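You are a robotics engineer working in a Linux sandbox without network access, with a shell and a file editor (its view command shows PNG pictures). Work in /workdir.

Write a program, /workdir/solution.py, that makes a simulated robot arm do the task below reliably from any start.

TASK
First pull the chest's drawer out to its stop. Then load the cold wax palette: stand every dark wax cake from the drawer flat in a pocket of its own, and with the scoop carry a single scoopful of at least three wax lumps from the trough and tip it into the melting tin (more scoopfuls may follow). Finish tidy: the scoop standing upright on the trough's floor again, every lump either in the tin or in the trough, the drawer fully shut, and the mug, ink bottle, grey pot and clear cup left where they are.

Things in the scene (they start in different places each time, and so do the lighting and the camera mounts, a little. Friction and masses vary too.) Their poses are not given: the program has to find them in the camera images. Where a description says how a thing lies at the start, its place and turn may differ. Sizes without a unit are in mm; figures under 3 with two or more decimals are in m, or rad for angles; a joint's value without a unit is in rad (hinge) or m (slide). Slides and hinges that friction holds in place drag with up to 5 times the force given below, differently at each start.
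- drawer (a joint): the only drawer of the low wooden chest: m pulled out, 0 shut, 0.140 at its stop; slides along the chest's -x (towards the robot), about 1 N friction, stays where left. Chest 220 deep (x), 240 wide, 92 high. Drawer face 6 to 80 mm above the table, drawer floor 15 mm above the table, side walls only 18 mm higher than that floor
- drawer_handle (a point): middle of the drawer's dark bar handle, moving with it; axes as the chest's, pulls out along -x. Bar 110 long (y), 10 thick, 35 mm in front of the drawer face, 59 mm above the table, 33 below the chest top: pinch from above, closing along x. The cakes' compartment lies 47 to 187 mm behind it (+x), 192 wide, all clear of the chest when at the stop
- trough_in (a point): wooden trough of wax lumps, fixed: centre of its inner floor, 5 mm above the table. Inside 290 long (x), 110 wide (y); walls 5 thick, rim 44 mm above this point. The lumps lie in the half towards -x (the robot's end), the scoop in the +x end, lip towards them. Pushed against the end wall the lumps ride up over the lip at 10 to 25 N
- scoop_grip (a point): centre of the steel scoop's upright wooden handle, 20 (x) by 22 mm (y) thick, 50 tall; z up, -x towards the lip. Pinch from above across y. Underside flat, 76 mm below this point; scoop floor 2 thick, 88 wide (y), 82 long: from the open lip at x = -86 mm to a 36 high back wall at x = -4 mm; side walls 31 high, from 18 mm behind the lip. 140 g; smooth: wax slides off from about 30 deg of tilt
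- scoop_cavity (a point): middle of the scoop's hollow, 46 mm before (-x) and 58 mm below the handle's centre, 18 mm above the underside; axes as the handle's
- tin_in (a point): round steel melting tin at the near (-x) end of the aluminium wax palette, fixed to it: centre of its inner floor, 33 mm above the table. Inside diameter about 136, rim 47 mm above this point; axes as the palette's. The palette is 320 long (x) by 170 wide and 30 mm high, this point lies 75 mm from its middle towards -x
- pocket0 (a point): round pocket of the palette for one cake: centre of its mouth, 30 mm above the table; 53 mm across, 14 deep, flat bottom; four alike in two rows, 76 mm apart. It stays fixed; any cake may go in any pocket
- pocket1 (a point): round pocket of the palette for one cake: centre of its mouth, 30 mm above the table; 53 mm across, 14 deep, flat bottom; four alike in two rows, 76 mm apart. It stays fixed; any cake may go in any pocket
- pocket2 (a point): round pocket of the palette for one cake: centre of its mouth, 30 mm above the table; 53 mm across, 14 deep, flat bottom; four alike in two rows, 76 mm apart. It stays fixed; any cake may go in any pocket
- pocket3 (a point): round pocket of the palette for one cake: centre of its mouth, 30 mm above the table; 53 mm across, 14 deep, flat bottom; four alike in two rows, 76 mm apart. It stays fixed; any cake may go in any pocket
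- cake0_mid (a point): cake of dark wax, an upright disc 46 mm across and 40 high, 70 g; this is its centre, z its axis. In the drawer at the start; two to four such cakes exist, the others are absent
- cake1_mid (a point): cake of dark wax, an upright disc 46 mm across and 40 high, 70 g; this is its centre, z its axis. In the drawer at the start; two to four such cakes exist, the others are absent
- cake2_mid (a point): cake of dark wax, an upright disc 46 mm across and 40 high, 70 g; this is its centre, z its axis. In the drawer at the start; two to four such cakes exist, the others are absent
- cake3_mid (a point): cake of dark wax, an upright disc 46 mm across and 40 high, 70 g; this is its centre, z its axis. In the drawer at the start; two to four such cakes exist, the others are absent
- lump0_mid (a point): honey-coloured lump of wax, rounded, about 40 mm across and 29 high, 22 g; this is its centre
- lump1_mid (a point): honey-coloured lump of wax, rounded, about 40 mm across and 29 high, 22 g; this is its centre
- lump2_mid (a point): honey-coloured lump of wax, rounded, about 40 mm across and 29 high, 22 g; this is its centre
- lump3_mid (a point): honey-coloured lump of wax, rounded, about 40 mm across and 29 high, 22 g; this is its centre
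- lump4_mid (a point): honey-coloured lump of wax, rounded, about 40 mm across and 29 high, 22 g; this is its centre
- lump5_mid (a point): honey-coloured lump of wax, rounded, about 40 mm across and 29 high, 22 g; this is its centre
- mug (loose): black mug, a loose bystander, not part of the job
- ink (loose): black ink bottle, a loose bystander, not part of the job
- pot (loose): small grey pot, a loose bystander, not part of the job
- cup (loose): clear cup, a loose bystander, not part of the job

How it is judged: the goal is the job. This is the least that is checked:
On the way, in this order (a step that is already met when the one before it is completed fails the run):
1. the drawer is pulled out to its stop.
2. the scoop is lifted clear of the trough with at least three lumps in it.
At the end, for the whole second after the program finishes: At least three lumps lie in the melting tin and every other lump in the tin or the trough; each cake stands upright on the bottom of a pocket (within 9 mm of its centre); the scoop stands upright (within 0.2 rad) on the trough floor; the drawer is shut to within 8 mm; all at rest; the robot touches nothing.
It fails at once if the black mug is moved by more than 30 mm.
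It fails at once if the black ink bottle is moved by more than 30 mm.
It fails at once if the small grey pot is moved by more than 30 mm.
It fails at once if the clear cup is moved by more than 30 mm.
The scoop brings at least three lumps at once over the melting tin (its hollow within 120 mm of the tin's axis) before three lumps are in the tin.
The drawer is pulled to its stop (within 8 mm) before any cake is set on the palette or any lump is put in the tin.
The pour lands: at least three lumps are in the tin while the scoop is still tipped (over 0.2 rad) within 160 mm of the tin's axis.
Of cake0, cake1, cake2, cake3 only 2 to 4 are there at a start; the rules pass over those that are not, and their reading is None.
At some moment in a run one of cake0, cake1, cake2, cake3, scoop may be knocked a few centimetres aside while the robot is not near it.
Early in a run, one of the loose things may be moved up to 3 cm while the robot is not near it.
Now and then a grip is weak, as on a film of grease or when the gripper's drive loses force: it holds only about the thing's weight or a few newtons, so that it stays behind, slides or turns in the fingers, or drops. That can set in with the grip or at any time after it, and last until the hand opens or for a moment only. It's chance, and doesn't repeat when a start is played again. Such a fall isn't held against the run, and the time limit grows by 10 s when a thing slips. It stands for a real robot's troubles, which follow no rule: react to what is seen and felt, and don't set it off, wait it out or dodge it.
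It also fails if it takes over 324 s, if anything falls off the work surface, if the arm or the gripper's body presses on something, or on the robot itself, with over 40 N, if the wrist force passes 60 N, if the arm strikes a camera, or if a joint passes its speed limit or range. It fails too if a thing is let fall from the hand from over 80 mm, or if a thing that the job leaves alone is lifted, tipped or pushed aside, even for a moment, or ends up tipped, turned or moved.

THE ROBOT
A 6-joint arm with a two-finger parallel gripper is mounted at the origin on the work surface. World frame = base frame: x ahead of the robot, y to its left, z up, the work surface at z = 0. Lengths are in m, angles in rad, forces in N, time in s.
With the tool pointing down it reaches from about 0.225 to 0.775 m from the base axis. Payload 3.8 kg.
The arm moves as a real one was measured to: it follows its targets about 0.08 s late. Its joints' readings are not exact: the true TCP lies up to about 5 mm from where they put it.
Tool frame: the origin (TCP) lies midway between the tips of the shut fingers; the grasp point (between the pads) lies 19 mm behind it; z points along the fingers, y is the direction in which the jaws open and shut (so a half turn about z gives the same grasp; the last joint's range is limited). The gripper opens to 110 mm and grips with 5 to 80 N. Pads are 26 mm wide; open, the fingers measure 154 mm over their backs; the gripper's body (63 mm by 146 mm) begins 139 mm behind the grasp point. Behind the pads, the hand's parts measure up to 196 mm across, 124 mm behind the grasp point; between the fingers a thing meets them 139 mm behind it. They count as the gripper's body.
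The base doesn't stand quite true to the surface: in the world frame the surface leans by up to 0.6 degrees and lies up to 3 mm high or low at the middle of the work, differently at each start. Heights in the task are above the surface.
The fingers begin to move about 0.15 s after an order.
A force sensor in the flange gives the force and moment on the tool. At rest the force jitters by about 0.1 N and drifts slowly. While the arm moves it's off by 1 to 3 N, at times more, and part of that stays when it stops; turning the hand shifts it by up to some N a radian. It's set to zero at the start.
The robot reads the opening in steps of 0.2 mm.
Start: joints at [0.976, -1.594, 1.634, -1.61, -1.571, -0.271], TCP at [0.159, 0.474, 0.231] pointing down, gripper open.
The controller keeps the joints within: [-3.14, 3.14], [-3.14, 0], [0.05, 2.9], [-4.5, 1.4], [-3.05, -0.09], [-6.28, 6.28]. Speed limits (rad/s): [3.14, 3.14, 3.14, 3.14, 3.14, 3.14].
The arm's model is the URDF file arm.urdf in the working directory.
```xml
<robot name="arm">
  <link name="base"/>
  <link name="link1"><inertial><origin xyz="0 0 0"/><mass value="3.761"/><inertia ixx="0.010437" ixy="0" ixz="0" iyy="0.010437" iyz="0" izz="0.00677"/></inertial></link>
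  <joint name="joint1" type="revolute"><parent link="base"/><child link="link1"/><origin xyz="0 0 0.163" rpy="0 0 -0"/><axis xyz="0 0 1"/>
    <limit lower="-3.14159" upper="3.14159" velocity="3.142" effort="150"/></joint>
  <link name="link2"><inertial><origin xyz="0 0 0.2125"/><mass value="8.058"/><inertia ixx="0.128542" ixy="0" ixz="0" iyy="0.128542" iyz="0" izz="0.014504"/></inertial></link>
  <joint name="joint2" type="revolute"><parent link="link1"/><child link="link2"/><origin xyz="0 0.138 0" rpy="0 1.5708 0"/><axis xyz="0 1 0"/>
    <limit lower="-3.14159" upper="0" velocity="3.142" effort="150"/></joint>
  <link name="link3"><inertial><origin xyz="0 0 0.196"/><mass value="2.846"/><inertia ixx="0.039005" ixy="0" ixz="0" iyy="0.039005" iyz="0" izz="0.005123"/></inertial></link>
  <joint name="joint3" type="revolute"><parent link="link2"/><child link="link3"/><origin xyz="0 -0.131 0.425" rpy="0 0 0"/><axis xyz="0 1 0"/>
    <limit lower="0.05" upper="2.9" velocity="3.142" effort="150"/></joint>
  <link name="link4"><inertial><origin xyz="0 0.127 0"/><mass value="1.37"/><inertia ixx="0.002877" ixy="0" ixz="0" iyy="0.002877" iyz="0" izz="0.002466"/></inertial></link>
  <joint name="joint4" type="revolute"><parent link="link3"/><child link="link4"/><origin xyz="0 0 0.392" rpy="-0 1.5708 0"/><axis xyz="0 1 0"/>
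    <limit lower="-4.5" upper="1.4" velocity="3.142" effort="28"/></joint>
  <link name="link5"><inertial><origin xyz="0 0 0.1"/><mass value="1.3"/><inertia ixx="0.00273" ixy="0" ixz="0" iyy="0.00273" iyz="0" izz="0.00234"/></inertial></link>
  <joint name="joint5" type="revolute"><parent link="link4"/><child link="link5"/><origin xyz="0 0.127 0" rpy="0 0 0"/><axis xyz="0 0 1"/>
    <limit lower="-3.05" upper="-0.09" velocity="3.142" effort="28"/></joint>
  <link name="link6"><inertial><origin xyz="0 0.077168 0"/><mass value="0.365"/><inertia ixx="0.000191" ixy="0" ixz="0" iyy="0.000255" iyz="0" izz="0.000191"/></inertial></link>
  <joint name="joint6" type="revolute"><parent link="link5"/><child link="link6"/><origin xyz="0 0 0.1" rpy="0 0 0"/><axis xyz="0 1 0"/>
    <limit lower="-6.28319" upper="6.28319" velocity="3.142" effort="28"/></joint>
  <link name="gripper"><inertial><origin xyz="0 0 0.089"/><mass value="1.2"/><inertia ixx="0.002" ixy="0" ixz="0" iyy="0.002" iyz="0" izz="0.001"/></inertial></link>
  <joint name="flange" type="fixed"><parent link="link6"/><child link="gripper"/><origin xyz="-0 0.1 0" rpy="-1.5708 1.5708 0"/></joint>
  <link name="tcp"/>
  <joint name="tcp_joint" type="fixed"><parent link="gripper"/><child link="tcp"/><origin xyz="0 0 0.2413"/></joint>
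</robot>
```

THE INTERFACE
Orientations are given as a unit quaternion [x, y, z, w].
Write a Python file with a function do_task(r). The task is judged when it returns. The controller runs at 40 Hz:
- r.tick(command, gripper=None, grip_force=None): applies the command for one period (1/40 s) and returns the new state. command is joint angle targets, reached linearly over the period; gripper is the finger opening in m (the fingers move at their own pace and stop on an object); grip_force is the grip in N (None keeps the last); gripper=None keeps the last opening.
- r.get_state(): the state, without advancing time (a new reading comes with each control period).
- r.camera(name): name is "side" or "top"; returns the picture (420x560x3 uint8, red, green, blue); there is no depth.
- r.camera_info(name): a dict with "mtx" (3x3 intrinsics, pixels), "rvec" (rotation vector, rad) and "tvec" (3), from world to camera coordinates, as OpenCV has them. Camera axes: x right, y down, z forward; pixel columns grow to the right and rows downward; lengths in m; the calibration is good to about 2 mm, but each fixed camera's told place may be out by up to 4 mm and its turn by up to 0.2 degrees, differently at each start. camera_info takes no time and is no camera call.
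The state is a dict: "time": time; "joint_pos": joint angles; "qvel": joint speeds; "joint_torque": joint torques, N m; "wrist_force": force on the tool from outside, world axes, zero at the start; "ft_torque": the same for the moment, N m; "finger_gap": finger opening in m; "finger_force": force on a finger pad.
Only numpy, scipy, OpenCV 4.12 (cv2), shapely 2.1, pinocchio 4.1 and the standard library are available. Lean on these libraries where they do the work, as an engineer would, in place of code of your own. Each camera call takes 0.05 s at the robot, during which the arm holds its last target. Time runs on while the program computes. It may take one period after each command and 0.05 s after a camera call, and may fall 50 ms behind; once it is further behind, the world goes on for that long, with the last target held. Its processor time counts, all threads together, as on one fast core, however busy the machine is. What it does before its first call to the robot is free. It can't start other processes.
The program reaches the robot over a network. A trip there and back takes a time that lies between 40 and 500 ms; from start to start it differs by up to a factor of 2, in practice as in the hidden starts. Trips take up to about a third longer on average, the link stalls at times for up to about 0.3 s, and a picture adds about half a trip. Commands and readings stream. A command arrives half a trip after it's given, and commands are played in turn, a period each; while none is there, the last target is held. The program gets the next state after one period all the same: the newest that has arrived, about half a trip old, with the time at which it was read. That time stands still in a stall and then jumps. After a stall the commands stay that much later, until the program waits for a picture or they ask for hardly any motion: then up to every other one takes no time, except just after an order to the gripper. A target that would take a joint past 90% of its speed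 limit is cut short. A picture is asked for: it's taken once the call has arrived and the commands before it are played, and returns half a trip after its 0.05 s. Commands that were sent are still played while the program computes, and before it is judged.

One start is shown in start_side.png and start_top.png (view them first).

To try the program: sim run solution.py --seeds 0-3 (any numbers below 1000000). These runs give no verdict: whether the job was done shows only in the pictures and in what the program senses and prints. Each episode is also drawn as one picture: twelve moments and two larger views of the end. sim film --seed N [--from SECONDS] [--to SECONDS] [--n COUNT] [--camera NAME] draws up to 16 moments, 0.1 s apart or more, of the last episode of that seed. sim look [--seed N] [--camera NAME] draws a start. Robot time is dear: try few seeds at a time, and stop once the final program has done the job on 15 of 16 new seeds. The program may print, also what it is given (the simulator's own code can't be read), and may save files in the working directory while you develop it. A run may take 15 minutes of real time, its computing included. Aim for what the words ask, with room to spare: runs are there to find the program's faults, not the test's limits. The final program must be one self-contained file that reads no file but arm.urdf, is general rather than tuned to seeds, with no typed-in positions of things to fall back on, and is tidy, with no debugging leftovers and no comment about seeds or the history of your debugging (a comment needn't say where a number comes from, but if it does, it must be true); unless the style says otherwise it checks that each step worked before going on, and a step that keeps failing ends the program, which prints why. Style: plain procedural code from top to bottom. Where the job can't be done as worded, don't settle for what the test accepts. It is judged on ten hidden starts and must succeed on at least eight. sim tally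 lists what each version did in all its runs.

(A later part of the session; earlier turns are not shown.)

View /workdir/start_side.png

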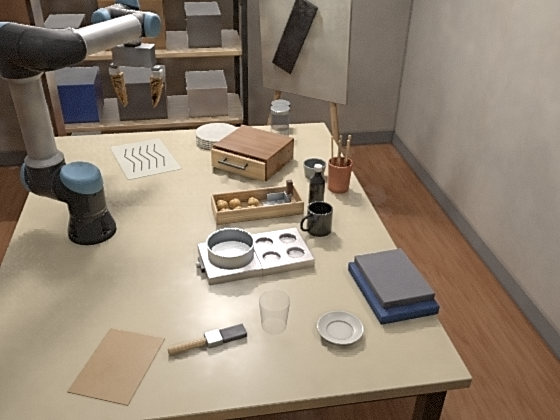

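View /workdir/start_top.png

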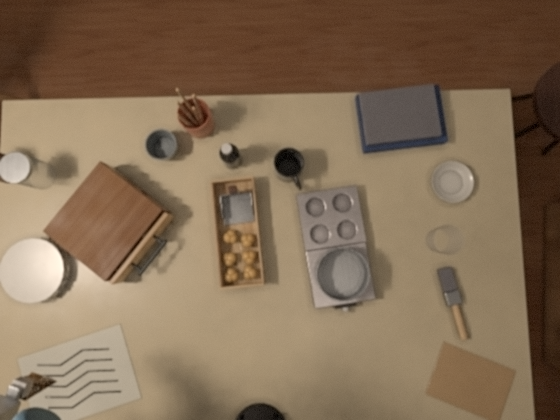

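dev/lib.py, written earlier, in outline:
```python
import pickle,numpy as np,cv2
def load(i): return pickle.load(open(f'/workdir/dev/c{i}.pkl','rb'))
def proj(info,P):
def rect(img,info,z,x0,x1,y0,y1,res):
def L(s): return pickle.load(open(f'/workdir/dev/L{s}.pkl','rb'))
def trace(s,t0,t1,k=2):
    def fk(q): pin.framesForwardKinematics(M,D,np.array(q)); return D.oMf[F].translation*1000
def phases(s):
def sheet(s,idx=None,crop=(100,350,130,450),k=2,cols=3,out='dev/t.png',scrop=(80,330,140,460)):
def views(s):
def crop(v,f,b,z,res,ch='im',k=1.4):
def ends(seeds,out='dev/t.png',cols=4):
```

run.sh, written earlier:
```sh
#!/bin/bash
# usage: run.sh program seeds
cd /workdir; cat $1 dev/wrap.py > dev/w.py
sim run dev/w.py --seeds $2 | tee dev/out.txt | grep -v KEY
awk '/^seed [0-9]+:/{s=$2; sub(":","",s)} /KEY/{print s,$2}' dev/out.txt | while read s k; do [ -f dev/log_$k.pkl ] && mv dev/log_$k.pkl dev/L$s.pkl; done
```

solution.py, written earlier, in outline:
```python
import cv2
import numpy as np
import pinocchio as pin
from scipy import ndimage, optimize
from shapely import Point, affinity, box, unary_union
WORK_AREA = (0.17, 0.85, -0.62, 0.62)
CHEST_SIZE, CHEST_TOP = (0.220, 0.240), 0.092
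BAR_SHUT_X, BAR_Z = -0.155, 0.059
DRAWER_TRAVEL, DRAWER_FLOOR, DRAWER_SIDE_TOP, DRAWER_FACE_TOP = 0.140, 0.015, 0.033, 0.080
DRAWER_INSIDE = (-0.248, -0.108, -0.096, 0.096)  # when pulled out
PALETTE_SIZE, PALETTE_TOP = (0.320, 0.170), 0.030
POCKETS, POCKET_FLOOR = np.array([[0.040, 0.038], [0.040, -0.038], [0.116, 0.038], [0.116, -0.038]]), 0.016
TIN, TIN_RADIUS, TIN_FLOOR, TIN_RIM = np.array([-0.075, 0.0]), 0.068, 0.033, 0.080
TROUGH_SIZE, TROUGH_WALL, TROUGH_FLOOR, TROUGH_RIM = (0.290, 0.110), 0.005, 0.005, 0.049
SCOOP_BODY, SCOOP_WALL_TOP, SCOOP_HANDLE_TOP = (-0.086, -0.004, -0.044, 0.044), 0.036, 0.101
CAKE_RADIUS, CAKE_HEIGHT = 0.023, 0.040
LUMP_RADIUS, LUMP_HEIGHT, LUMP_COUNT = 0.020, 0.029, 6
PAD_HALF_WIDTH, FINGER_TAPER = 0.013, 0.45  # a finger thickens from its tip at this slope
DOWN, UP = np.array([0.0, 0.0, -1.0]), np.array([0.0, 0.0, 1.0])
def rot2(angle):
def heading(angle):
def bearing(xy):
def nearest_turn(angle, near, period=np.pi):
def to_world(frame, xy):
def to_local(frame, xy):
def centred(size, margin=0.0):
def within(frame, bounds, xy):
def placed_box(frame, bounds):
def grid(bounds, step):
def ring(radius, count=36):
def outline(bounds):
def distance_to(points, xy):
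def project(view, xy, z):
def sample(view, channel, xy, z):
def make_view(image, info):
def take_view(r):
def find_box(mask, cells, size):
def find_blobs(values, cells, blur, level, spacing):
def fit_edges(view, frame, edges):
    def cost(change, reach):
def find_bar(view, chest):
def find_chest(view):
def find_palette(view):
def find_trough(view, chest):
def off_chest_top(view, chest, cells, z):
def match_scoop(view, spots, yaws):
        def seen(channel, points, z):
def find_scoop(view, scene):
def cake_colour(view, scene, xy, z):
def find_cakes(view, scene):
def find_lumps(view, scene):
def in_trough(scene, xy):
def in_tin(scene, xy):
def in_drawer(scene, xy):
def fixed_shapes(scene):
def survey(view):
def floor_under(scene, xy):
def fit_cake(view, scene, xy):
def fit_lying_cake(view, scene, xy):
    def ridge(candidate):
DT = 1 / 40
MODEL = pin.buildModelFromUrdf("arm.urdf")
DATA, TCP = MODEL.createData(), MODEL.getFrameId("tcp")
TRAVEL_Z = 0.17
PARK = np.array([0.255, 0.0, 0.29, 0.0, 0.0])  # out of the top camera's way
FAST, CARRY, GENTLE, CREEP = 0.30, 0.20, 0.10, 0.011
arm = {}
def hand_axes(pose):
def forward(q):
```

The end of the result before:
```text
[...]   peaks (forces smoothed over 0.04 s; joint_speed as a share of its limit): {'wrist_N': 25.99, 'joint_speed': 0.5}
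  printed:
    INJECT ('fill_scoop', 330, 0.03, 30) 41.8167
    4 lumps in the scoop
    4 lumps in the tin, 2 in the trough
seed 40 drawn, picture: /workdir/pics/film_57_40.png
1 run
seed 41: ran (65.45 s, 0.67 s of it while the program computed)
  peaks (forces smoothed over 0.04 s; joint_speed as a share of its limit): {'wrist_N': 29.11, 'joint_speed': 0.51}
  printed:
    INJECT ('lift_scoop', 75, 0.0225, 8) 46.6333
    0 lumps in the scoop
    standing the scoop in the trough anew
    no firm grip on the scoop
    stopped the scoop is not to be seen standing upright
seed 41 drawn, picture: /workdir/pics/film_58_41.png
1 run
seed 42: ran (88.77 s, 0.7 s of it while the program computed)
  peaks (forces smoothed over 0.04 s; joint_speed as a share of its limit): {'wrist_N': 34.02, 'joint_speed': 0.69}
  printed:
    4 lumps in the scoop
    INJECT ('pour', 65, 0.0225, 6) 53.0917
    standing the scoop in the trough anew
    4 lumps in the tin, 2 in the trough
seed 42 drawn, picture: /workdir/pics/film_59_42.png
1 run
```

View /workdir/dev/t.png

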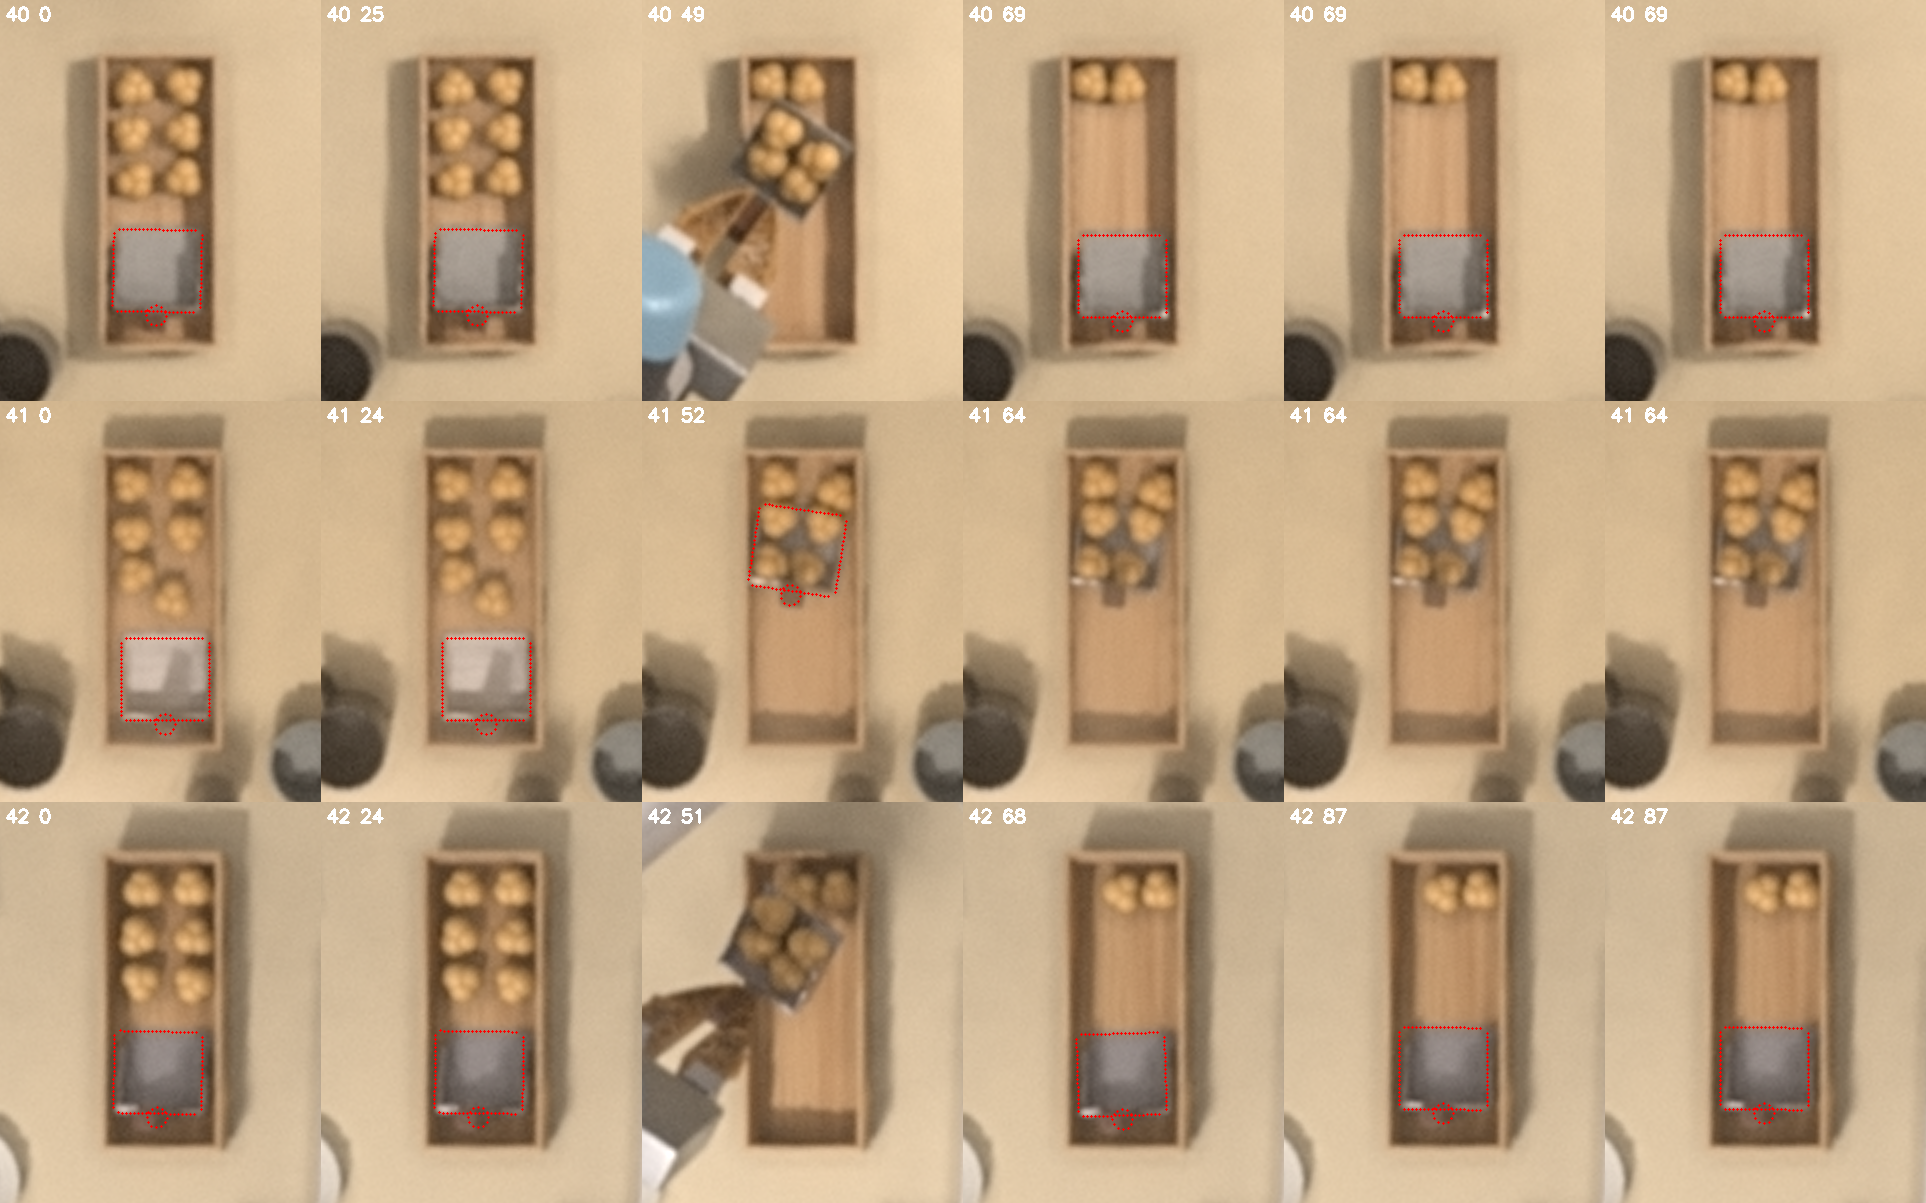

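```bash
cd /workdir; python3 - <<'E'
import sys;sys.path.insert(0,'dev');sys.path.insert(0,'.')
from lib import *
from solution import *
trace(41,56.5,62,10)
V=views(41); sc=survey(V[0]); tr=sc['trough']
for v in V[2:]:
    spots = to_world(tr, grid((-0.062, 0.136, -0.012, 0.012), 0.003)).reshape(-1, 2)
    f,s=match_scoop(v,spots,tr[2]+np.arange(-.24,.25,.08)); print(to_local(tr,f[:2])*1000,(f[2]-tr[2])*100,s*100)
b=(-.16,.06,-.08,.08); v=V[-1]
cv2.imwrite('dev/t.png',np.hstack([crop(v,tr,b,.106,.0005)]+[crop(v,tr,b,.106,.0005,c,k) for c,k in (('brown',2000),('steel',255),('lump',255))])[...,::-1])
E
sim film --seed 41 --from 46 --to 62 --n 6 --camera side
```

View /workdir/dev/t.png

View /workdir/pics/film_58_41.png

```text
56.52 [589.5 -43.9  94.2] [589.5 -43.9  95.7] [ 0.4 -0.4  0.3] 55.9 0.0 tick<step_to<feel<grasp_scoop
56.77 [589.5 -43.9  91.4] [589.5 -43.9  93. ] [ 0.7 -0.4  0.7] 55.9 0.0 tick<step_to<feel<grasp_scoop
57.01 [589.5 -43.9  88.7] [589.5 -43.9  90.3] [ 0.4  0.2 -0. ] 55.9 0.0 tick<step_to<feel<grasp_scoop
57.27 [589.5 -43.9  85.9] [589.5 -43.9  87.5] [ 0.3  0.4 -0.1] 55.9 0.0 tick<step_to<feel<grasp_scoop
57.52 [589.5 -43.9  83.2] [589.5 -43.9  84.7] [-0.  -0.  -0.1] 55.9 0.0 tick<step_to<feel<grasp_scoop
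57.77 [589.5 -43.9  80.4] [589.5 -43.9  81.9] [ 0.7 -0.4 -0.4] 55.9 0.0 tick<step_to<feel<grasp_scoop
58.01 [589.5 -43.9  77.7] [589.5 -43.9  79.3] [ 0.2 -0.  -0.4] 55.9 0.0 tick<step_to<feel<grasp_scoop
58.27 [589.5 -43.9  74.9] [589.5 -43.9  76.5] [ 0.5  0.3 -0.2] 55.9 0.0 tick<step_to<feel<grasp_scoop
58.51 [589.5 -43.9  72.2] [589.5 -43.9  73.8] [ 0.2 -0.2  0.5] 55.9 0.0 tick<step_to<feel<grasp_scoop
58.77 [589.5 -43.9  69.4] [589.5 -43.9  71. ] [ 0.2 -0.2  1.2] 55.9 0.0 tick<step_to<feel<grasp_scoop
59.02 [589.5 -43.9  66.7] [589.5 -43.9  68.2] [ 0.2 -0.1  0. ] 55.9 0.0 tick<step_to<feel<grasp_scoop
59.27 [589.5 -43.9  64.3] [589.5 -43.9  65.5] [ 0.4  0.2 -0.2] 55.9 0.0 tick<settle<feel<grasp_scoop
59.52 [589.5 -43.9  64.3] [589.5 -43.9  64.2] [0.6 0.3 0. ] 55.9 0.0 tick<set_jaws<grasp_scoop<load_tin
59.77 [589.5 -43.9  64.3] [589.5 -43.9  64.3] [0.3 0.5 0.1] 54.4 0.0 tick<set_jaws<grasp_scoop<load_tin
60.02 [589.5 -43.9  64.3] [589.5 -43.9  64.2] [0.8 0.5 0.1] 40.3 0.0 tick<set_jaws<grasp_scoop<load_tin
60.27 [589.5 -43.9  64.3] [589.5 -43.9  64.3] [0.4 0.8 0.3] 25.4 0.0 tick<set_jaws<grasp_scoop<load_tin
60.52 [589.5 -43.9  64.3] [589.6 -44.1  64.4] [1.1 0.8 0. ] 20.4 23.7 tick<set_jaws<grasp_scoop<load_tin
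60.77 [589.5 -43.9  64.3] [589.6 -44.   64.3] [ 1.2  0.7 -0.3] 21.4 10.8 tick<set_jaws<release_scoop<grasp_scoop
61.02 [589.5 -43.9  64.3] [589.6 -43.9  64.3] [ 0.5  0.9 -0.3] 22.9 0.0 tick<set_jaws<release_scoop<grasp_scoop
61.27 [589.5 -43.9  64.3] [589.5 -43.9  64.3] [ 0.6  0.7 -0.1] 36.5 0.0 tick<set_jaws<release_scoop<grasp_scoop
61.52 [589.5 -43.9  64.3] [589.5 -43.9  64.2] [ 0.6  0.8 -0.6] 49.3 0.0 tick<move<move_by<release_scoop
61.77 [589.6 -43.9  87.6] [589.3 -43.8  68.7] [ 0.1 -0.3 -2. ] 50.0 0.0 tick<move<move_by<release_scoop
[ -8. -12.] -7.9999999999999964 75.67643645374724
[-5. -9.] -15.999999999999998 72.50281502177434
picture: /workdir/pics/part_4_41.png
```

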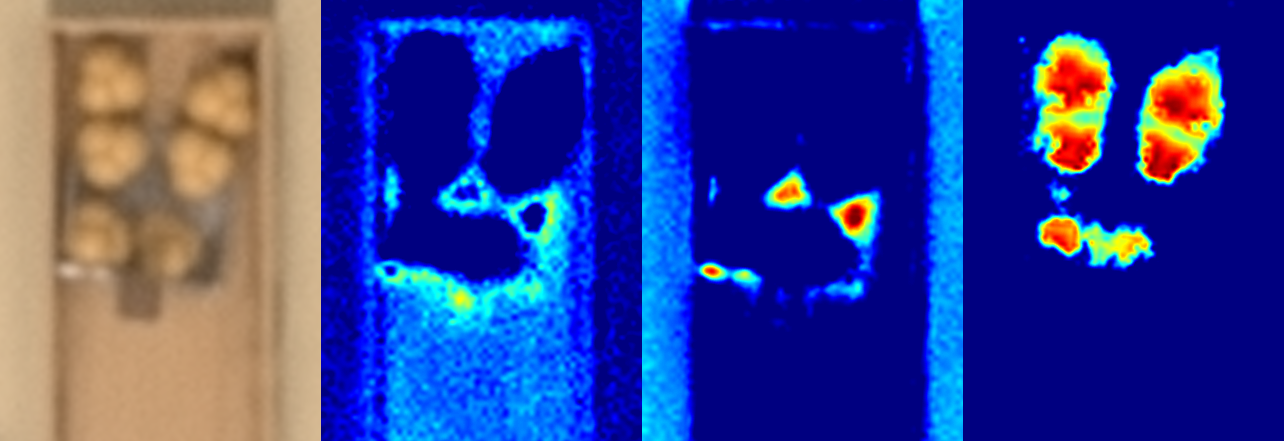

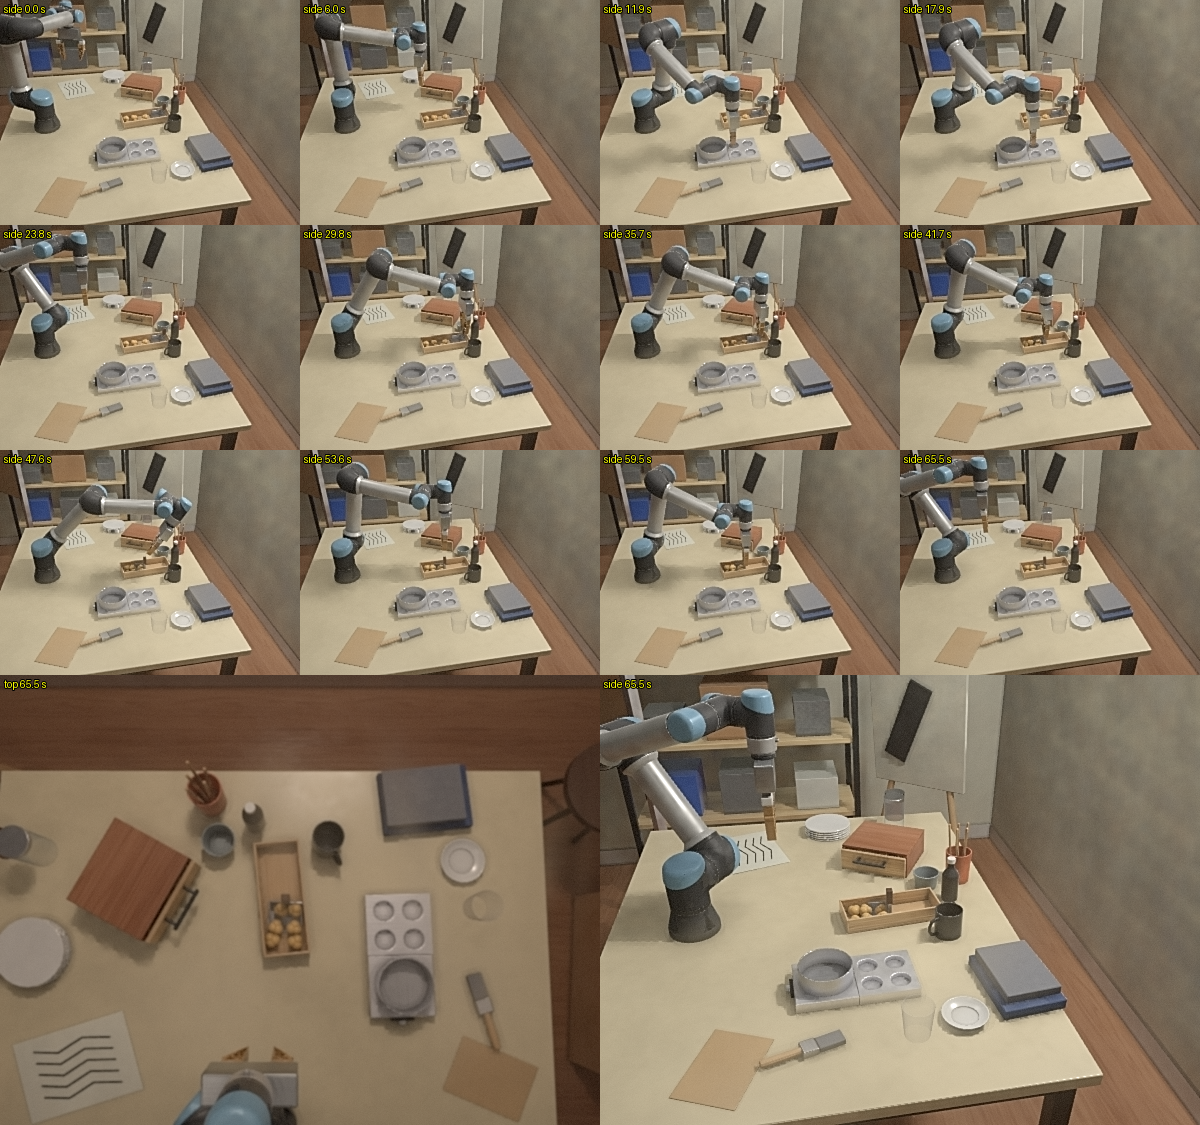

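```bash
cd /workdir && wc solution.py && sed -n 1,520p solution.py
```

```bash
cd /workdir && sed -n 521,1100p solution.py
```

```bash
cd /workdir && cat dev/run.sh dev/wrap.py dev/ed.py dev/inj_scoop.py dev/lib.py; sim tally
```

```text
 1034  6035 48640 solution.py
"""Load the wax palette: open the drawer, stand the cakes in the pockets, scoop lumps into the tin, tidy up.

Everything is found in the top camera's picture. A few touches tie the camera's coordinates to the arm's, and
every approach to a surface is made by feel. Lengths are in m, angles in rad, forces in N.
"""
import cv2
import numpy as np
import pinocchio as pin
from scipy import ndimage, optimize
from shapely import Point, affinity, box, unary_union

# ---------------------------------------------------------------- sizes, each in its thing's own axes
WORK_AREA = (0.17, 0.85, -0.62, 0.62)
CHEST_SIZE, CHEST_TOP = (0.220, 0.240), 0.092
BAR_SHUT_X, BAR_Z = -0.155, 0.059
DRAWER_TRAVEL, DRAWER_FLOOR, DRAWER_SIDE_TOP, DRAWER_FACE_TOP = 0.140, 0.015, 0.033, 0.080
DRAWER_INSIDE = (-0.248, -0.108, -0.096, 0.096)  # when pulled out
PALETTE_SIZE, PALETTE_TOP = (0.320, 0.170), 0.030
POCKETS, POCKET_FLOOR = np.array([[0.040, 0.038], [0.040, -0.038], [0.116, 0.038], [0.116, -0.038]]), 0.016
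TIN, TIN_RADIUS, TIN_FLOOR, TIN_RIM = np.array([-0.075, 0.0]), 0.068, 0.033, 0.080
TROUGH_SIZE, TROUGH_WALL, TROUGH_FLOOR, TROUGH_RIM = (0.290, 0.110), 0.005, 0.005, 0.049
SCOOP_BODY, SCOOP_WALL_TOP, SCOOP_HANDLE_TOP = (-0.086, -0.004, -0.044, 0.044), 0.036, 0.101
CAKE_RADIUS, CAKE_HEIGHT = 0.023, 0.040
LUMP_RADIUS, LUMP_HEIGHT, LUMP_COUNT = 0.020, 0.029, 6
PAD_HALF_WIDTH, FINGER_TAPER = 0.013, 0.45  # a finger thickens from its tip at this slope
DOWN, UP = np.array([0.0, 0.0, -1.0]), np.array([0.0, 0.0, 1.0])


# ---------------------------------------------------------------- plane geometry; a frame is (x, y, yaw)
def rot2(angle):
    return np.array([[np.cos(angle), -np.sin(angle)], [np.sin(angle), np.cos(angle)]])


def heading(angle):
    return np.array([np.cos(angle), np.sin(angle), 0.0])


def bearing(xy):
    return np.arctan2(xy[1], xy[0])


def nearest_turn(angle, near, period=np.pi):
    """The angle that equals `angle` up to `period` and lies closest to `near`."""
    return near + (angle - near + period / 2) % period - period / 2


def to_world(frame, xy):
    return np.asarray(xy) @ rot2(frame[2]).T + frame[:2]


def to_local(frame, xy):
    return (np.asarray(xy) - frame[:2]) @ rot2(frame[2])


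def centred(size, margin=0.0):
    return -size[0] / 2 - margin, size[0] / 2 + margin, -size[1] / 2 - margin, size[1] / 2 + margin


def within(frame, bounds, xy):
    x, y = np.moveaxis(to_local(frame, xy), -1, 0)
    return (bounds[0] < x) & (x < bounds[1]) & (bounds[2] < y) & (y < bounds[3])


def placed_box(frame, bounds):
    shape = box(bounds[0], bounds[2], bounds[1], bounds[3])
    return affinity.translate(affinity.rotate(shape, frame[2], origin=(0, 0), use_radians=True), *frame[:2])


def grid(bounds, step):
    axes = np.arange(bounds[0], bounds[1] + step / 2, step), np.arange(bounds[2], bounds[3] + step / 2, step)
    return np.stack(np.meshgrid(*axes, indexing="ij"), -1)


def ring(radius, count=36):
    angles = np.arange(count) * 2 * np.pi / count
    return radius * np.c_[np.cos(angles), np.sin(angles)]


def outline(bounds):
    """Points along a rectangle's sides, and their outward normals."""
    x0, x1, y0, y1 = bounds
    xs, ys = np.arange(x0 + 0.005, x1 - 0.004, 0.004), np.arange(y0 + 0.005, y1 - 0.004, 0.004)
    rows = [(x, y, 0, n) for y, n in ((y0, -1), (y1, 1)) for x in xs]
    rows += [(x, y, n, 0) for x, n in ((x0, -1), (x1, 1)) for y in ys]
    return np.array(rows)[:, :2], np.array(rows)[:, 2:]


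def distance_to(points, xy):
    return min((np.linalg.norm(point - xy) for point in points), default=np.inf)


# ---------------------------------------------------------------- pictures
def project(view, xy, z):
    camera = view["projection"]
    h = np.asarray(xy) @ camera[:, :2].T + np.asarray(z)[..., None] * camera[:, 2] + camera[:, 3]
    return h[..., :2] / h[..., 2:]


def sample(view, channel, xy, z):
    uv = project(view, xy, z)
    return ndimage.map_coordinates(view[channel], [uv[..., 1], uv[..., 0]], order=1, mode="nearest")


def make_view(image, info):
    """A picture as colour channels relative to the table's colour, which takes out the lighting."""
    rotation, shift = cv2.Rodrigues(np.asarray(info["rvec"], float))[0], np.ravel(info["tvec"])
    view = {"projection": np.asarray(info["mtx"]) @ np.c_[rotation, shift], "eye": -rotation.T @ shift}
    uv = project(view, grid(WORK_AREA, 0.02), 0.0).reshape(-1, 2).round().astype(int)
    uv = np.clip(uv, 0, [image.shape[1] - 1, image.shape[0] - 1])
    table = image[uv[:, 1], uv[:, 0]] + 1.0
    relative = image / np.median(table / table[:, 1:2], axis=0) / np.median(table[:, 1])
    r, g, b = cv2.split(relative.astype(np.float32))
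    light, red, blue = (r + g + b) / 3, r - g, b - g
    honey = (-blue - 0.7 * red) / (light + 0.3)
    view.update(light=light, red=red, blue=blue, mauve=red + blue,
                wood=red / (light + 0.1), metal=blue / (light + 0.1),
                steel=np.clip((blue / (light + 0.1) + 0.04) / 0.14, 0, 1),
                brown=np.minimum(red + blue, 2 * red) / (light + 0.1),
                lump=light * np.clip((honey - 0.035) / 0.03, 0, 1),
                pale_lump=light * np.clip((-blue / (light + 0.1) - 0.05) / 0.04, 0, 1))
    return view


def take_view(r):
    return make_view(np.mean([r.camera("top") for _ in range(2)], axis=0), r.camera_info("top"))


def find_box(mask, cells, size):
    """The frame, and a score up to 1, of the rectangle that best covers a patch of a mask over `cells`."""
    step = cells[1, 0, 0] - cells[0, 0, 0]
    reach = (int(np.hypot(*size) / 2 / step) + 4) * step
    offsets = grid((-reach, reach, -reach, reach), step)
    best, frame = -1.0, None
    for yaw in np.arange(-np.pi / 2, np.pi / 2, 0.06):
        beyond = (np.abs(offsets @ rot2(yaw)) - np.array(size) / 2).max(-1)
        inside, around = beyond < 0, (beyond > 0.004) & (beyond < 0.02)
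        kernel = (inside / inside.sum() - around / around.sum()).astype(np.float32)
        score = cv2.filter2D(mask.astype(np.float32), -1, kernel, borderType=cv2.BORDER_CONSTANT)
        at = np.unravel_index(score.argmax(), score.shape)
        if score[at] > best:
            best, frame = score[at], np.r_[cells[at], yaw]
    return frame, best


def find_blobs(values, cells, blur, level, spacing):
    """The places, strongest first, of a blurred map's peaks above `level`."""
    step = cells[1, 0, 0] - cells[0, 0, 0]
    smooth = cv2.GaussianBlur(values.astype(np.float32), (0, 0), blur / step, borderType=cv2.BORDER_CONSTANT)
    peaks = (smooth > level) & (smooth == cv2.dilate(smooth, np.ones((9, 9), np.uint8)))
    places = []
    for xy in cells[peaks][np.argsort(-smooth[peaks])]:
        if distance_to(places, xy) > spacing:
            places.append(xy)
    return places


def fit_edges(view, frame, edges):
    """Refine a frame so that each (channel, points, normals, z, weight) edge falls most steeply outwards."""
    def cost(change, reach):
        total = 0.0
        for channel, points, normals, z, weight in edges:
            pair = to_world(frame + change * [1, 1, 10], [points - reach * normals, points + reach * normals])
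            inner, outer = sample(view, channel, pair, z)
            total += weight * np.mean(outer - inner)
        return total

    change = np.zeros(3)
    for reach in (0.006, 0.0025):
        simplex = change + np.vstack([np.zeros(3), np.eye(3) * reach / 2])
        change = optimize.minimize(cost, change, args=(reach,), method="Nelder-Mead",
                                   options={"initial_simplex": simplex, "xatol": 5e-5, "fatol": 1.0}).x
    return frame + change * [1, 1, 10]


# ---------------------------------------------------------------- finding the things
def find_bar(view, chest):
    """How far the drawer is out, and how clearly its dark steel bar shows there."""
    cells = grid((BAR_SHUT_X - DRAWER_TRAVEL - 0.02, BAR_SHUT_X + 0.02, -0.052, 0.052), 0.0005)[:, ::8]
    xy = to_world(chest, cells)
    steel = 3 * sample(view, "metal", xy, BAR_Z) - np.log(sample(view, "light", xy, BAR_Z) + 0.05)
    profile = ndimage.gaussian_filter1d(steel.mean(1), 3)
    ridge = profile[16:-16] - (profile[:-32] + profile[32:]) / 2
    ridge[sample(view, "wood", xy, BAR_Z).mean(1)[16:-16] > 0.12] = 0
    return BAR_SHUT_X - cells[16 + ridge.argmax(), 0, 0], ridge.max()


def find_chest(view):
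    cells = grid(WORK_AREA, 0.005)
    rough, score = find_box(sample(view, "wood", cells, CHEST_TOP) > 0.07, cells, (max(CHEST_SIZE),) * 2)
    if score < 0.5:
        raise RuntimeError("the chest is not in view")
    points, normals = outline(centred(CHEST_SIZE))
    not_front = normals[:, 0] >= 0
    edges = [("red", points[not_front], normals[not_front], CHEST_TOP, 1.0)]
    fits = [fit_edges(view, np.r_[rough[:2] + 0.008 * heading(yaw)[:2], yaw], edges)
            for yaw in rough[2] + np.arange(-1, 3) * np.pi / 2 if heading(yaw)[:2] @ rough[:2] > 0]
    return max(fits, key=lambda frame: find_bar(view, frame)[1])


def find_palette(view):
    cells = grid(WORK_AREA, 0.005)
    rough, score = find_box(sample(view, "metal", cells, PALETTE_TOP) > 0.08, cells, PALETTE_SIZE)
    if score < 0.6:
        raise RuntimeError("the palette is not in view")
    return fit_edges(view, rough, [("blue", *outline(centred(PALETTE_SIZE)), PALETTE_TOP, 1.0)])


def find_trough(view, chest):
    cells = grid(WORK_AREA, 0.005)
    mask = (sample(view, "wood", cells, TROUGH_RIM) > 0.07) & ~within(chest, centred(CHEST_SIZE, 0.045), cells)
    rough, score = find_box(mask, cells, np.array(TROUGH_SIZE) + 2 * TROUGH_WALL)
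    if score < 0.4:
        raise RuntimeError("the trough is not in view")
    points, normals = outline(centred(TROUGH_SIZE, TROUGH_WALL))
    faces_camera = ((to_local(rough, view["eye"][:2]) - points) * normals).sum(1) > 0
    silhouette = ("wood", points, normals, np.where(faces_camera, 0.0, TROUGH_RIM), 2.0)
    return fit_edges(view, rough, [silhouette, ("light", *outline(centred(TROUGH_SIZE)), TROUGH_RIM, -1.0)])


def off_chest_top(view, chest, cells, z):
    """Which cells at height z the camera sees clear of the chest's top."""
    eye = view["eye"]
    on_top_plane = eye[:2] + (cells - eye[:2]) * (eye[2] - CHEST_TOP) / (eye[2] - z)
    return ~within(chest, centred(CHEST_SIZE, 0.004), on_top_plane)


def match_scoop(view, spots, yaws):
    """The best frame, and its score, for a dark brown handle with a steel tray before it; lumps may hide the tray."""
    tray = grid((-0.080, -0.020, -0.036, 0.036), 0.015).reshape(-1, 2)
    back = grid((-0.012, -0.007, -0.036, 0.036), 0.006).reshape(-1, 2)
    behind = np.array([(x, side * y) for x in (0.001, 0.008) for y in (0.020, 0.028, 0.036) for side in (-1, 1)])
    ahead = grid((SCOOP_BODY[0] - 0.008, SCOOP_BODY[0] - 0.008, -0.036, 0.036), 0.012).reshape(-1, 2)
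    handle = np.clip(sample(view, "brown", spots[:, None] + ring(0.005, 6), TROUGH_FLOOR + SCOOP_HANDLE_TOP), 0, 0.1)
    best, frame = -np.inf, None
    for yaw in yaws if len(spots) else ():
        def seen(channel, points, z):
            return sample(view, channel, spots[:, None] + points @ rot2(yaw).T, TROUGH_FLOOR + z)

        score = (np.maximum(seen("steel", tray, 0.015), 0.6 * (seen("lump", tray, 0.015) > 0.25)).mean(1)
                 + (seen("steel", back, SCOOP_WALL_TOP).mean(1) + 10 * handle.mean(1)) / 2
                 - (seen("steel", behind, SCOOP_WALL_TOP).mean(1) + seen("steel", ahead, 0.0).mean(1)) / 2)
        if score.max() > best:
            best, frame = score.max(), np.r_[spots[score.argmax()], yaw]
    return frame, best


def find_scoop(view, scene):
    """The frame of the upright scoop's handle: in the trough, or else on a part of the table that was bare."""
    trough = scene["trough"]
    spots = to_world(trough, grid((-0.062, 0.136, -0.012, 0.012), 0.003)).reshape(-1, 2)
    rough, score = match_scoop(view, spots, trough[2] + np.arange(-0.24, 0.25, 0.08))
    if score < 0.75:
        cells, top = grid(WORK_AREA, 0.003), TROUGH_FLOOR + SCOOP_HANDLE_TOP
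        now, before = (sample(seen, "brown", cells, top) for seen in (view, scene["start"]))
        metal_before = sample(scene["start"], "steel", cells, 0.03) > 0.5
        bare = ~ndimage.binary_dilation((before > 0.04) | metal_before, iterations=5)
        rough, score = match_scoop(view, cells[bare & (now > 0.06)], np.arange(-np.pi, np.pi, 0.1))
        if score < 1.1:
            raise RuntimeError("the scoop is not to be seen standing upright")
    points, normals = outline(SCOOP_BODY)
    heights = TROUGH_FLOOR + np.where(points[:, 0] > SCOOP_BODY[0] + 0.018, SCOOP_WALL_TOP - 0.002, 0.002)
    fine = fit_edges(view, rough, [("steel", points, normals, heights, 1.0)])
    return fine if np.linalg.norm(fine[:2] - rough[:2]) < 0.006 else rough


def cake_colour(view, scene, xy, z):
    """How mauve a place looks, leaving out bare metal.

    Gloss makes a cake's top look like metal, which is allowed for except by the steel scoop in the trough.
    """
    gloss = np.select([in_drawer(scene, xy), within(scene["trough"], centred(TROUGH_SIZE, 0.015), xy)], [1.0, 0.0], 0.06)
    wood, metal = sample(view, "wood", xy, z), sample(view, "metal", xy, z)
    return np.minimum(wood + metal, 2 * wood + gloss)


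def find_cakes(view, scene):
    """Rough places of the cakes anywhere on the table, the surest first.

    Steel and wood blur into a cake's colour, so a patch must be deeper in colour to count in the trough.
    """
    cells, z = grid(WORK_AREA, 0.002), DRAWER_FLOOR + CAKE_HEIGHT
    colour = ndimage.gaussian_filter(cake_colour(view, scene, cells, z), 1)
    mask = (colour > 0.075) & off_chest_top(view, scene["chest"], cells, z)
    places = find_blobs(ndimage.distance_transform_edt(mask, sampling=0.002), cells, 0.003, 0.0105, 0.035)
    cakes = [(np.percentile(cake_colour(view, scene, xy + ring(0.011), z), 10), xy) for xy in places]
    return [xy for depth, xy in sorted(cakes, key=lambda cake: -cake[0])
            if depth > (0.125 if in_trough(scene, xy) else 0.08) and distance_to(scene["lookalikes"], xy) > 0.03]


def find_lumps(view, scene):
    """Places of the lumps anywhere on the table, the surest first.

    They look paler on the metal palette; away from it and the trough only the brighter spots count.
    """
    cells, z = grid(WORK_AREA, 0.002), 0.03
    on_palette = within(scene["palette"], centred(PALETTE_SIZE, -0.004), cells)
    by_drawer = within(scene["chest"], np.add(DRAWER_INSIDE, [-0.02, 0.02, -0.03, 0.03]), cells)
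    honey = sample(view, "lump", cells, z) * np.select([in_trough(scene, cells), by_drawer], [1.0, 0.55], 0.7)
    honey[on_palette] = sample(view, "pale_lump", cells[on_palette], z + PALETTE_TOP - 0.005)
    places = find_blobs(honey * off_chest_top(view, scene["chest"], cells, z), cells, 0.006, 0.35, 0.022)
    return [xy for xy in places if distance_to(scene["lookalikes"], xy) > 0.03]


def in_trough(scene, xy):
    return within(scene["trough"], centred(TROUGH_SIZE, 0.003), xy)


def in_tin(scene, xy):
    return np.linalg.norm(to_local(scene["palette"], xy) - TIN) < TIN_RADIUS + 0.003


def in_drawer(scene, xy):
    return within(scene["chest"], DRAWER_INSIDE, xy)


def fixed_shapes(scene):
    """Outlines and heights of the fixed things, with the drawer pulled out."""
    chest, trough, front = scene["chest"], scene["trough"], DRAWER_INSIDE[0]
    tin = Point(to_world(scene["palette"], TIN))
    trough_walls = placed_box(trough, centred(TROUGH_SIZE, TROUGH_WALL)) - placed_box(trough, centred(TROUGH_SIZE))
    return [(placed_box(chest, centred(CHEST_SIZE)), CHEST_TOP),
            (placed_box(chest, (front - 0.012, front, -0.12, 0.12)), DRAWER_FACE_TOP),
            (placed_box(chest, (front - 0.052, front, -0.055, 0.055)), BAR_Z + 0.005),
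            (placed_box(chest, DRAWER_INSIDE).exterior.buffer(0.003), DRAWER_SIDE_TOP),
            (placed_box(scene["palette"], centred(PALETTE_SIZE)), PALETTE_TOP),
            (tin.buffer(TIN_RADIUS + 0.003) - tin.buffer(TIN_RADIUS), TIN_RIM),
            (trough_walls, TROUGH_RIM)]


def survey(view):
    """The fixed things, a clear spot near the robot, and whatever has the colour of wax before any is loose."""
    chest = find_chest(view)
    scene = {"chest": chest, "palette": find_palette(view), "trough": find_trough(view, chest),
             "start": view, "lookalikes": []}
    scene["lookalikes"] = [xy for xy in find_cakes(view, scene) + find_lumps(view, scene)
                           if not in_trough(scene, xy) and not in_drawer(scene, xy)]
    taken = unary_union([shape for shape, _ in fixed_shapes(scene)])
    scene["clear"] = max((0.28 * heading(angle)[:2] for angle in np.arange(-0.5, 0.35, 0.05)),
                         key=lambda xy: taken.distance(Point(xy)))
    return scene


def floor_under(scene, xy):
    if in_tin(scene, xy):
        return TIN_FLOOR
    if distance_to(POCKETS, to_local(scene["palette"], xy)) < 0.007:
        return POCKET_FLOOR
    if within(scene["palette"], centred(PALETTE_SIZE), xy):
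        return PALETTE_TOP
    if in_trough(scene, xy):
        return TROUGH_FLOOR
    return DRAWER_FLOOR if in_drawer(scene, xy) else 0.0


def fit_cake(view, scene, xy):
    """The centre of an upright cake's top, fitted in the channel that sets it off from what it stands on."""
    channel = "red" if within(scene["palette"], centred(PALETTE_SIZE), xy) else "mauve"
    centres = xy + grid((-0.01, 0.01, -0.01, 0.01), 0.0005).reshape(-1, 1, 2)
    top = floor_under(scene, xy) + CAKE_HEIGHT
    inner, outer = (sample(view, channel, centres + ring(CAKE_RADIUS + reach), top) for reach in (-0.0035, 0.0015))
    return centres[(inner - outer).mean(1).argmax(), 0]


def fit_lying_cake(view, scene, xy):
    """The frame of a cake taken to lie on its side: a rectangle, brightest along its axis."""
    z, fits = floor_under(scene, xy) + 0.03, []
    centres = xy + grid((-0.008, 0.008, -0.008, 0.008), 0.001).reshape(-1, 1, 2)
    points, normals = outline((-0.021, 0.021, -0.022, 0.022))
    for yaw in np.arange(0, np.pi / 2, np.pi / 36):
        inner, outer = (sample(view, "wood", centres + (points + reach * normals) @ rot2(yaw).T, z)
                        for reach in (-0.003, 0.003))
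        score = np.sqrt(np.maximum(inner - outer, 0)).mean(1)
        fits.append((score.max(), np.r_[centres[score.argmax(), 0], yaw]))
    frame = max(fits, key=lambda fit: fit[0])[1]

    def ridge(candidate):
        across = sample(view, "light", to_world(candidate, grid((-0.012, 0.012, -0.016, 0.016), 0.004)), z + 0.01).mean(0)
        return across[2:-2].max() - max(across[0], across[-1])

    return max((frame, frame + [0, 0, np.pi / 2]), key=ridge)


# ---------------------------------------------------------------- the arm
# A pose is (x, y, z, yaw, pitch) of the TCP. The jaws close across the yaw direction; a positive pitch leans
# the hand's body towards it.
DT = 1 / 40
MODEL = pin.buildModelFromUrdf("arm.urdf")
DATA, TCP = MODEL.createData(), MODEL.getFrameId("tcp")
TRAVEL_Z = 0.17
PARK = np.array([0.255, 0.0, 0.29, 0.0, 0.0])  # out of the top camera's way
FAST, CARRY, GENTLE, CREEP = 0.30, 0.20, 0.10, 0.011
arm = {}


def hand_axes(pose):
    return pin.rpy.rpyToMatrix(0.0, pose[4], pose[3])


def forward(q):
    pin.framesForwardKinematics(MODEL, DATA, q)
    return DATA.oMf[TCP].translation.copy(), DATA.oMf[TCP].rotation * [-1, 1, -1]


def inverse(pose, q):
    axes = hand_axes(pose)
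    for _ in range(20):
        point, rotation = forward(q)
        error = np.r_[pose[:3] - point, pin.log3(axes @ rotation.T)]
        if np.abs(error).max() < 1e-6:
            if np.all(q > MODEL.lowerPositionLimit + 0.03) and np.all(q < MODEL.upperPositionLimit - 0.03):
                return q
            break
        q = q + np.linalg.solve(pin.computeFrameJacobian(MODEL, DATA, q, TCP, pin.LOCAL_WORLD_ALIGNED), error)
    raise RuntimeError(f"the arm cannot reach {np.round(pose, 3)}")


def start_arm(r):
    state = r.get_state()
    q = np.array(state["joint_pos"])
    point, axes = forward(q)
    arm.update(q=q, pose=np.r_[point, bearing(axes[:, 0]), 0.0], state=state, touches=[])


def tick(r, q=None, **gripper):
    if q is not None:
        arm["q"] = q
    arm["state"] = r.tick(arm["q"], **gripper)
    return arm["state"]


def step_to(r, point):
    arm["pose"] = np.r_[point, arm["pose"][3:]]
    return tick(r, inverse(arm["pose"], arm["q"]))


def lag():
    """How far the target is ahead of the newest reading of the TCP."""
    return arm["pose"][:3] - forward(np.array(arm["state"]["joint_pos"]))[0]


def settle(r, ticks=1):
    """Wait until the readings have caught up with the commands; returns the wrist force averaged over `ticks`."""
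    still = set()
    for _ in range(80):
        state = tick(r)
        still = still | {state["time"]} if np.abs(state["qvel"]).max() < 0.008 else set()
        if len(still) > (2 if np.linalg.norm(lag()) < 0.0005 else 10):
            break
    return np.mean([tick(r)["wrist_force"] for _ in range(ticks)], axis=0)


def move(r, goal, speed=FAST, pivot=(0, 0, 0), turn_rate=1.2):
    """Move smoothly to a pose; the point `pivot` (hand axes, from the TCP) goes in a straight line."""
    start, goal = arm["pose"], np.array(goal, float)
    first, last = (np.r_[pose[:3] + hand_axes(pose) @ pivot, pose[3:]] for pose in (start, goal))
    distance, turn = np.linalg.norm(goal[:3] - start[:3]), np.abs(goal[3:] - start[3:]).max()
    knots = np.linspace(0, 1, int(max(distance / 0.01, turn / 0.03)) + 2)
    path = [arm["q"]]
    for share in knots[1:]:
        pose = first + share * (last - first)
        pose[:3] -= hand_axes(pose) @ pivot
        path.append(inverse(pose, path[-1]))
    path = np.array(path)
    joint_travel = np.abs(np.diff(path, axis=0)).max() * (len(knots) - 1)
    duration = max(distance / speed, 0.8 * np.sqrt(distance / speed), turn / turn_rate, joint_travel / 1.2, 0.1)
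    for u in np.linspace(0, 1, int(duration / DT) + 2)[1:]:
        share = u ** 3 * (10 - 15 * u + 6 * u * u)
        tick(r, np.array([np.interp(share, knots, joint) for joint in path.T]))
    arm["pose"] = goal


def move_by(r, offset, speed=GENTLE):
    move(r, arm["pose"] + np.r_[offset, 0, 0], speed)


def rise(r, z=TRAVEL_Z, speed=FAST):
    if arm["pose"][2] < z:
        move_by(r, (z - arm["pose"][2]) * UP, speed)


def go_over(r, point, yaw, pitch=0.0, speed=FAST):
    """Go to a point by way of the travel height."""
    rise(r, speed=speed)
    move(r, [*point[:2], max(point[2], TRAVEL_Z), yaw, pitch], speed)
    if point[2] < TRAVEL_Z:
        move(r, [*point, yaw, pitch], speed)


def look(r):
    rise(r)
    move(r, PARK)
    return take_view(r)


def feel(r, direction, distance, threshold=4.0):
    """Creep along a direction. On contact, back off to where it began and return that point; else return None.

    The target never runs far ahead of the newest reading, which bounds the force when the link stalls.
    """
    start, zero, gone = arm["pose"][:3].copy(), settle(r, 5), 0.0
    for _ in range(int((3 * distance / CREEP + 3) / DT)):
        if gone >= distance and np.linalg.norm(settle(r, 2) - zero) < threshold:
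            return None
        if lag() @ direction < 0.0022:
            gone = min(gone + CREEP * DT, distance)
        if np.linalg.norm(step_to(r, start + gone * direction)["wrist_force"] - zero) > threshold:
            break
    contact = arm["pose"][:3] - (lag() @ direction + 0.0003) * direction
    for point in np.linspace(arm["pose"][:3], contact, 4)[1:]:
        step_to(r, point)
    return contact


def slide(r, direction, distance, speed, limit, zero, press=0.0):
    """Push along a level direction, yielding across it and pressing down with `press`; True if it was stopped.

    Under load the hand does not yield upwards, so that a thing in the fingers cannot roll over its front edge.
    """
    start, gone, aside, seen = arm["pose"][:3].copy(), 0.0, np.zeros(3), arm["state"]["time"]
    for _ in range(int((3 * abs(distance) / speed + 3) / DT)):
```

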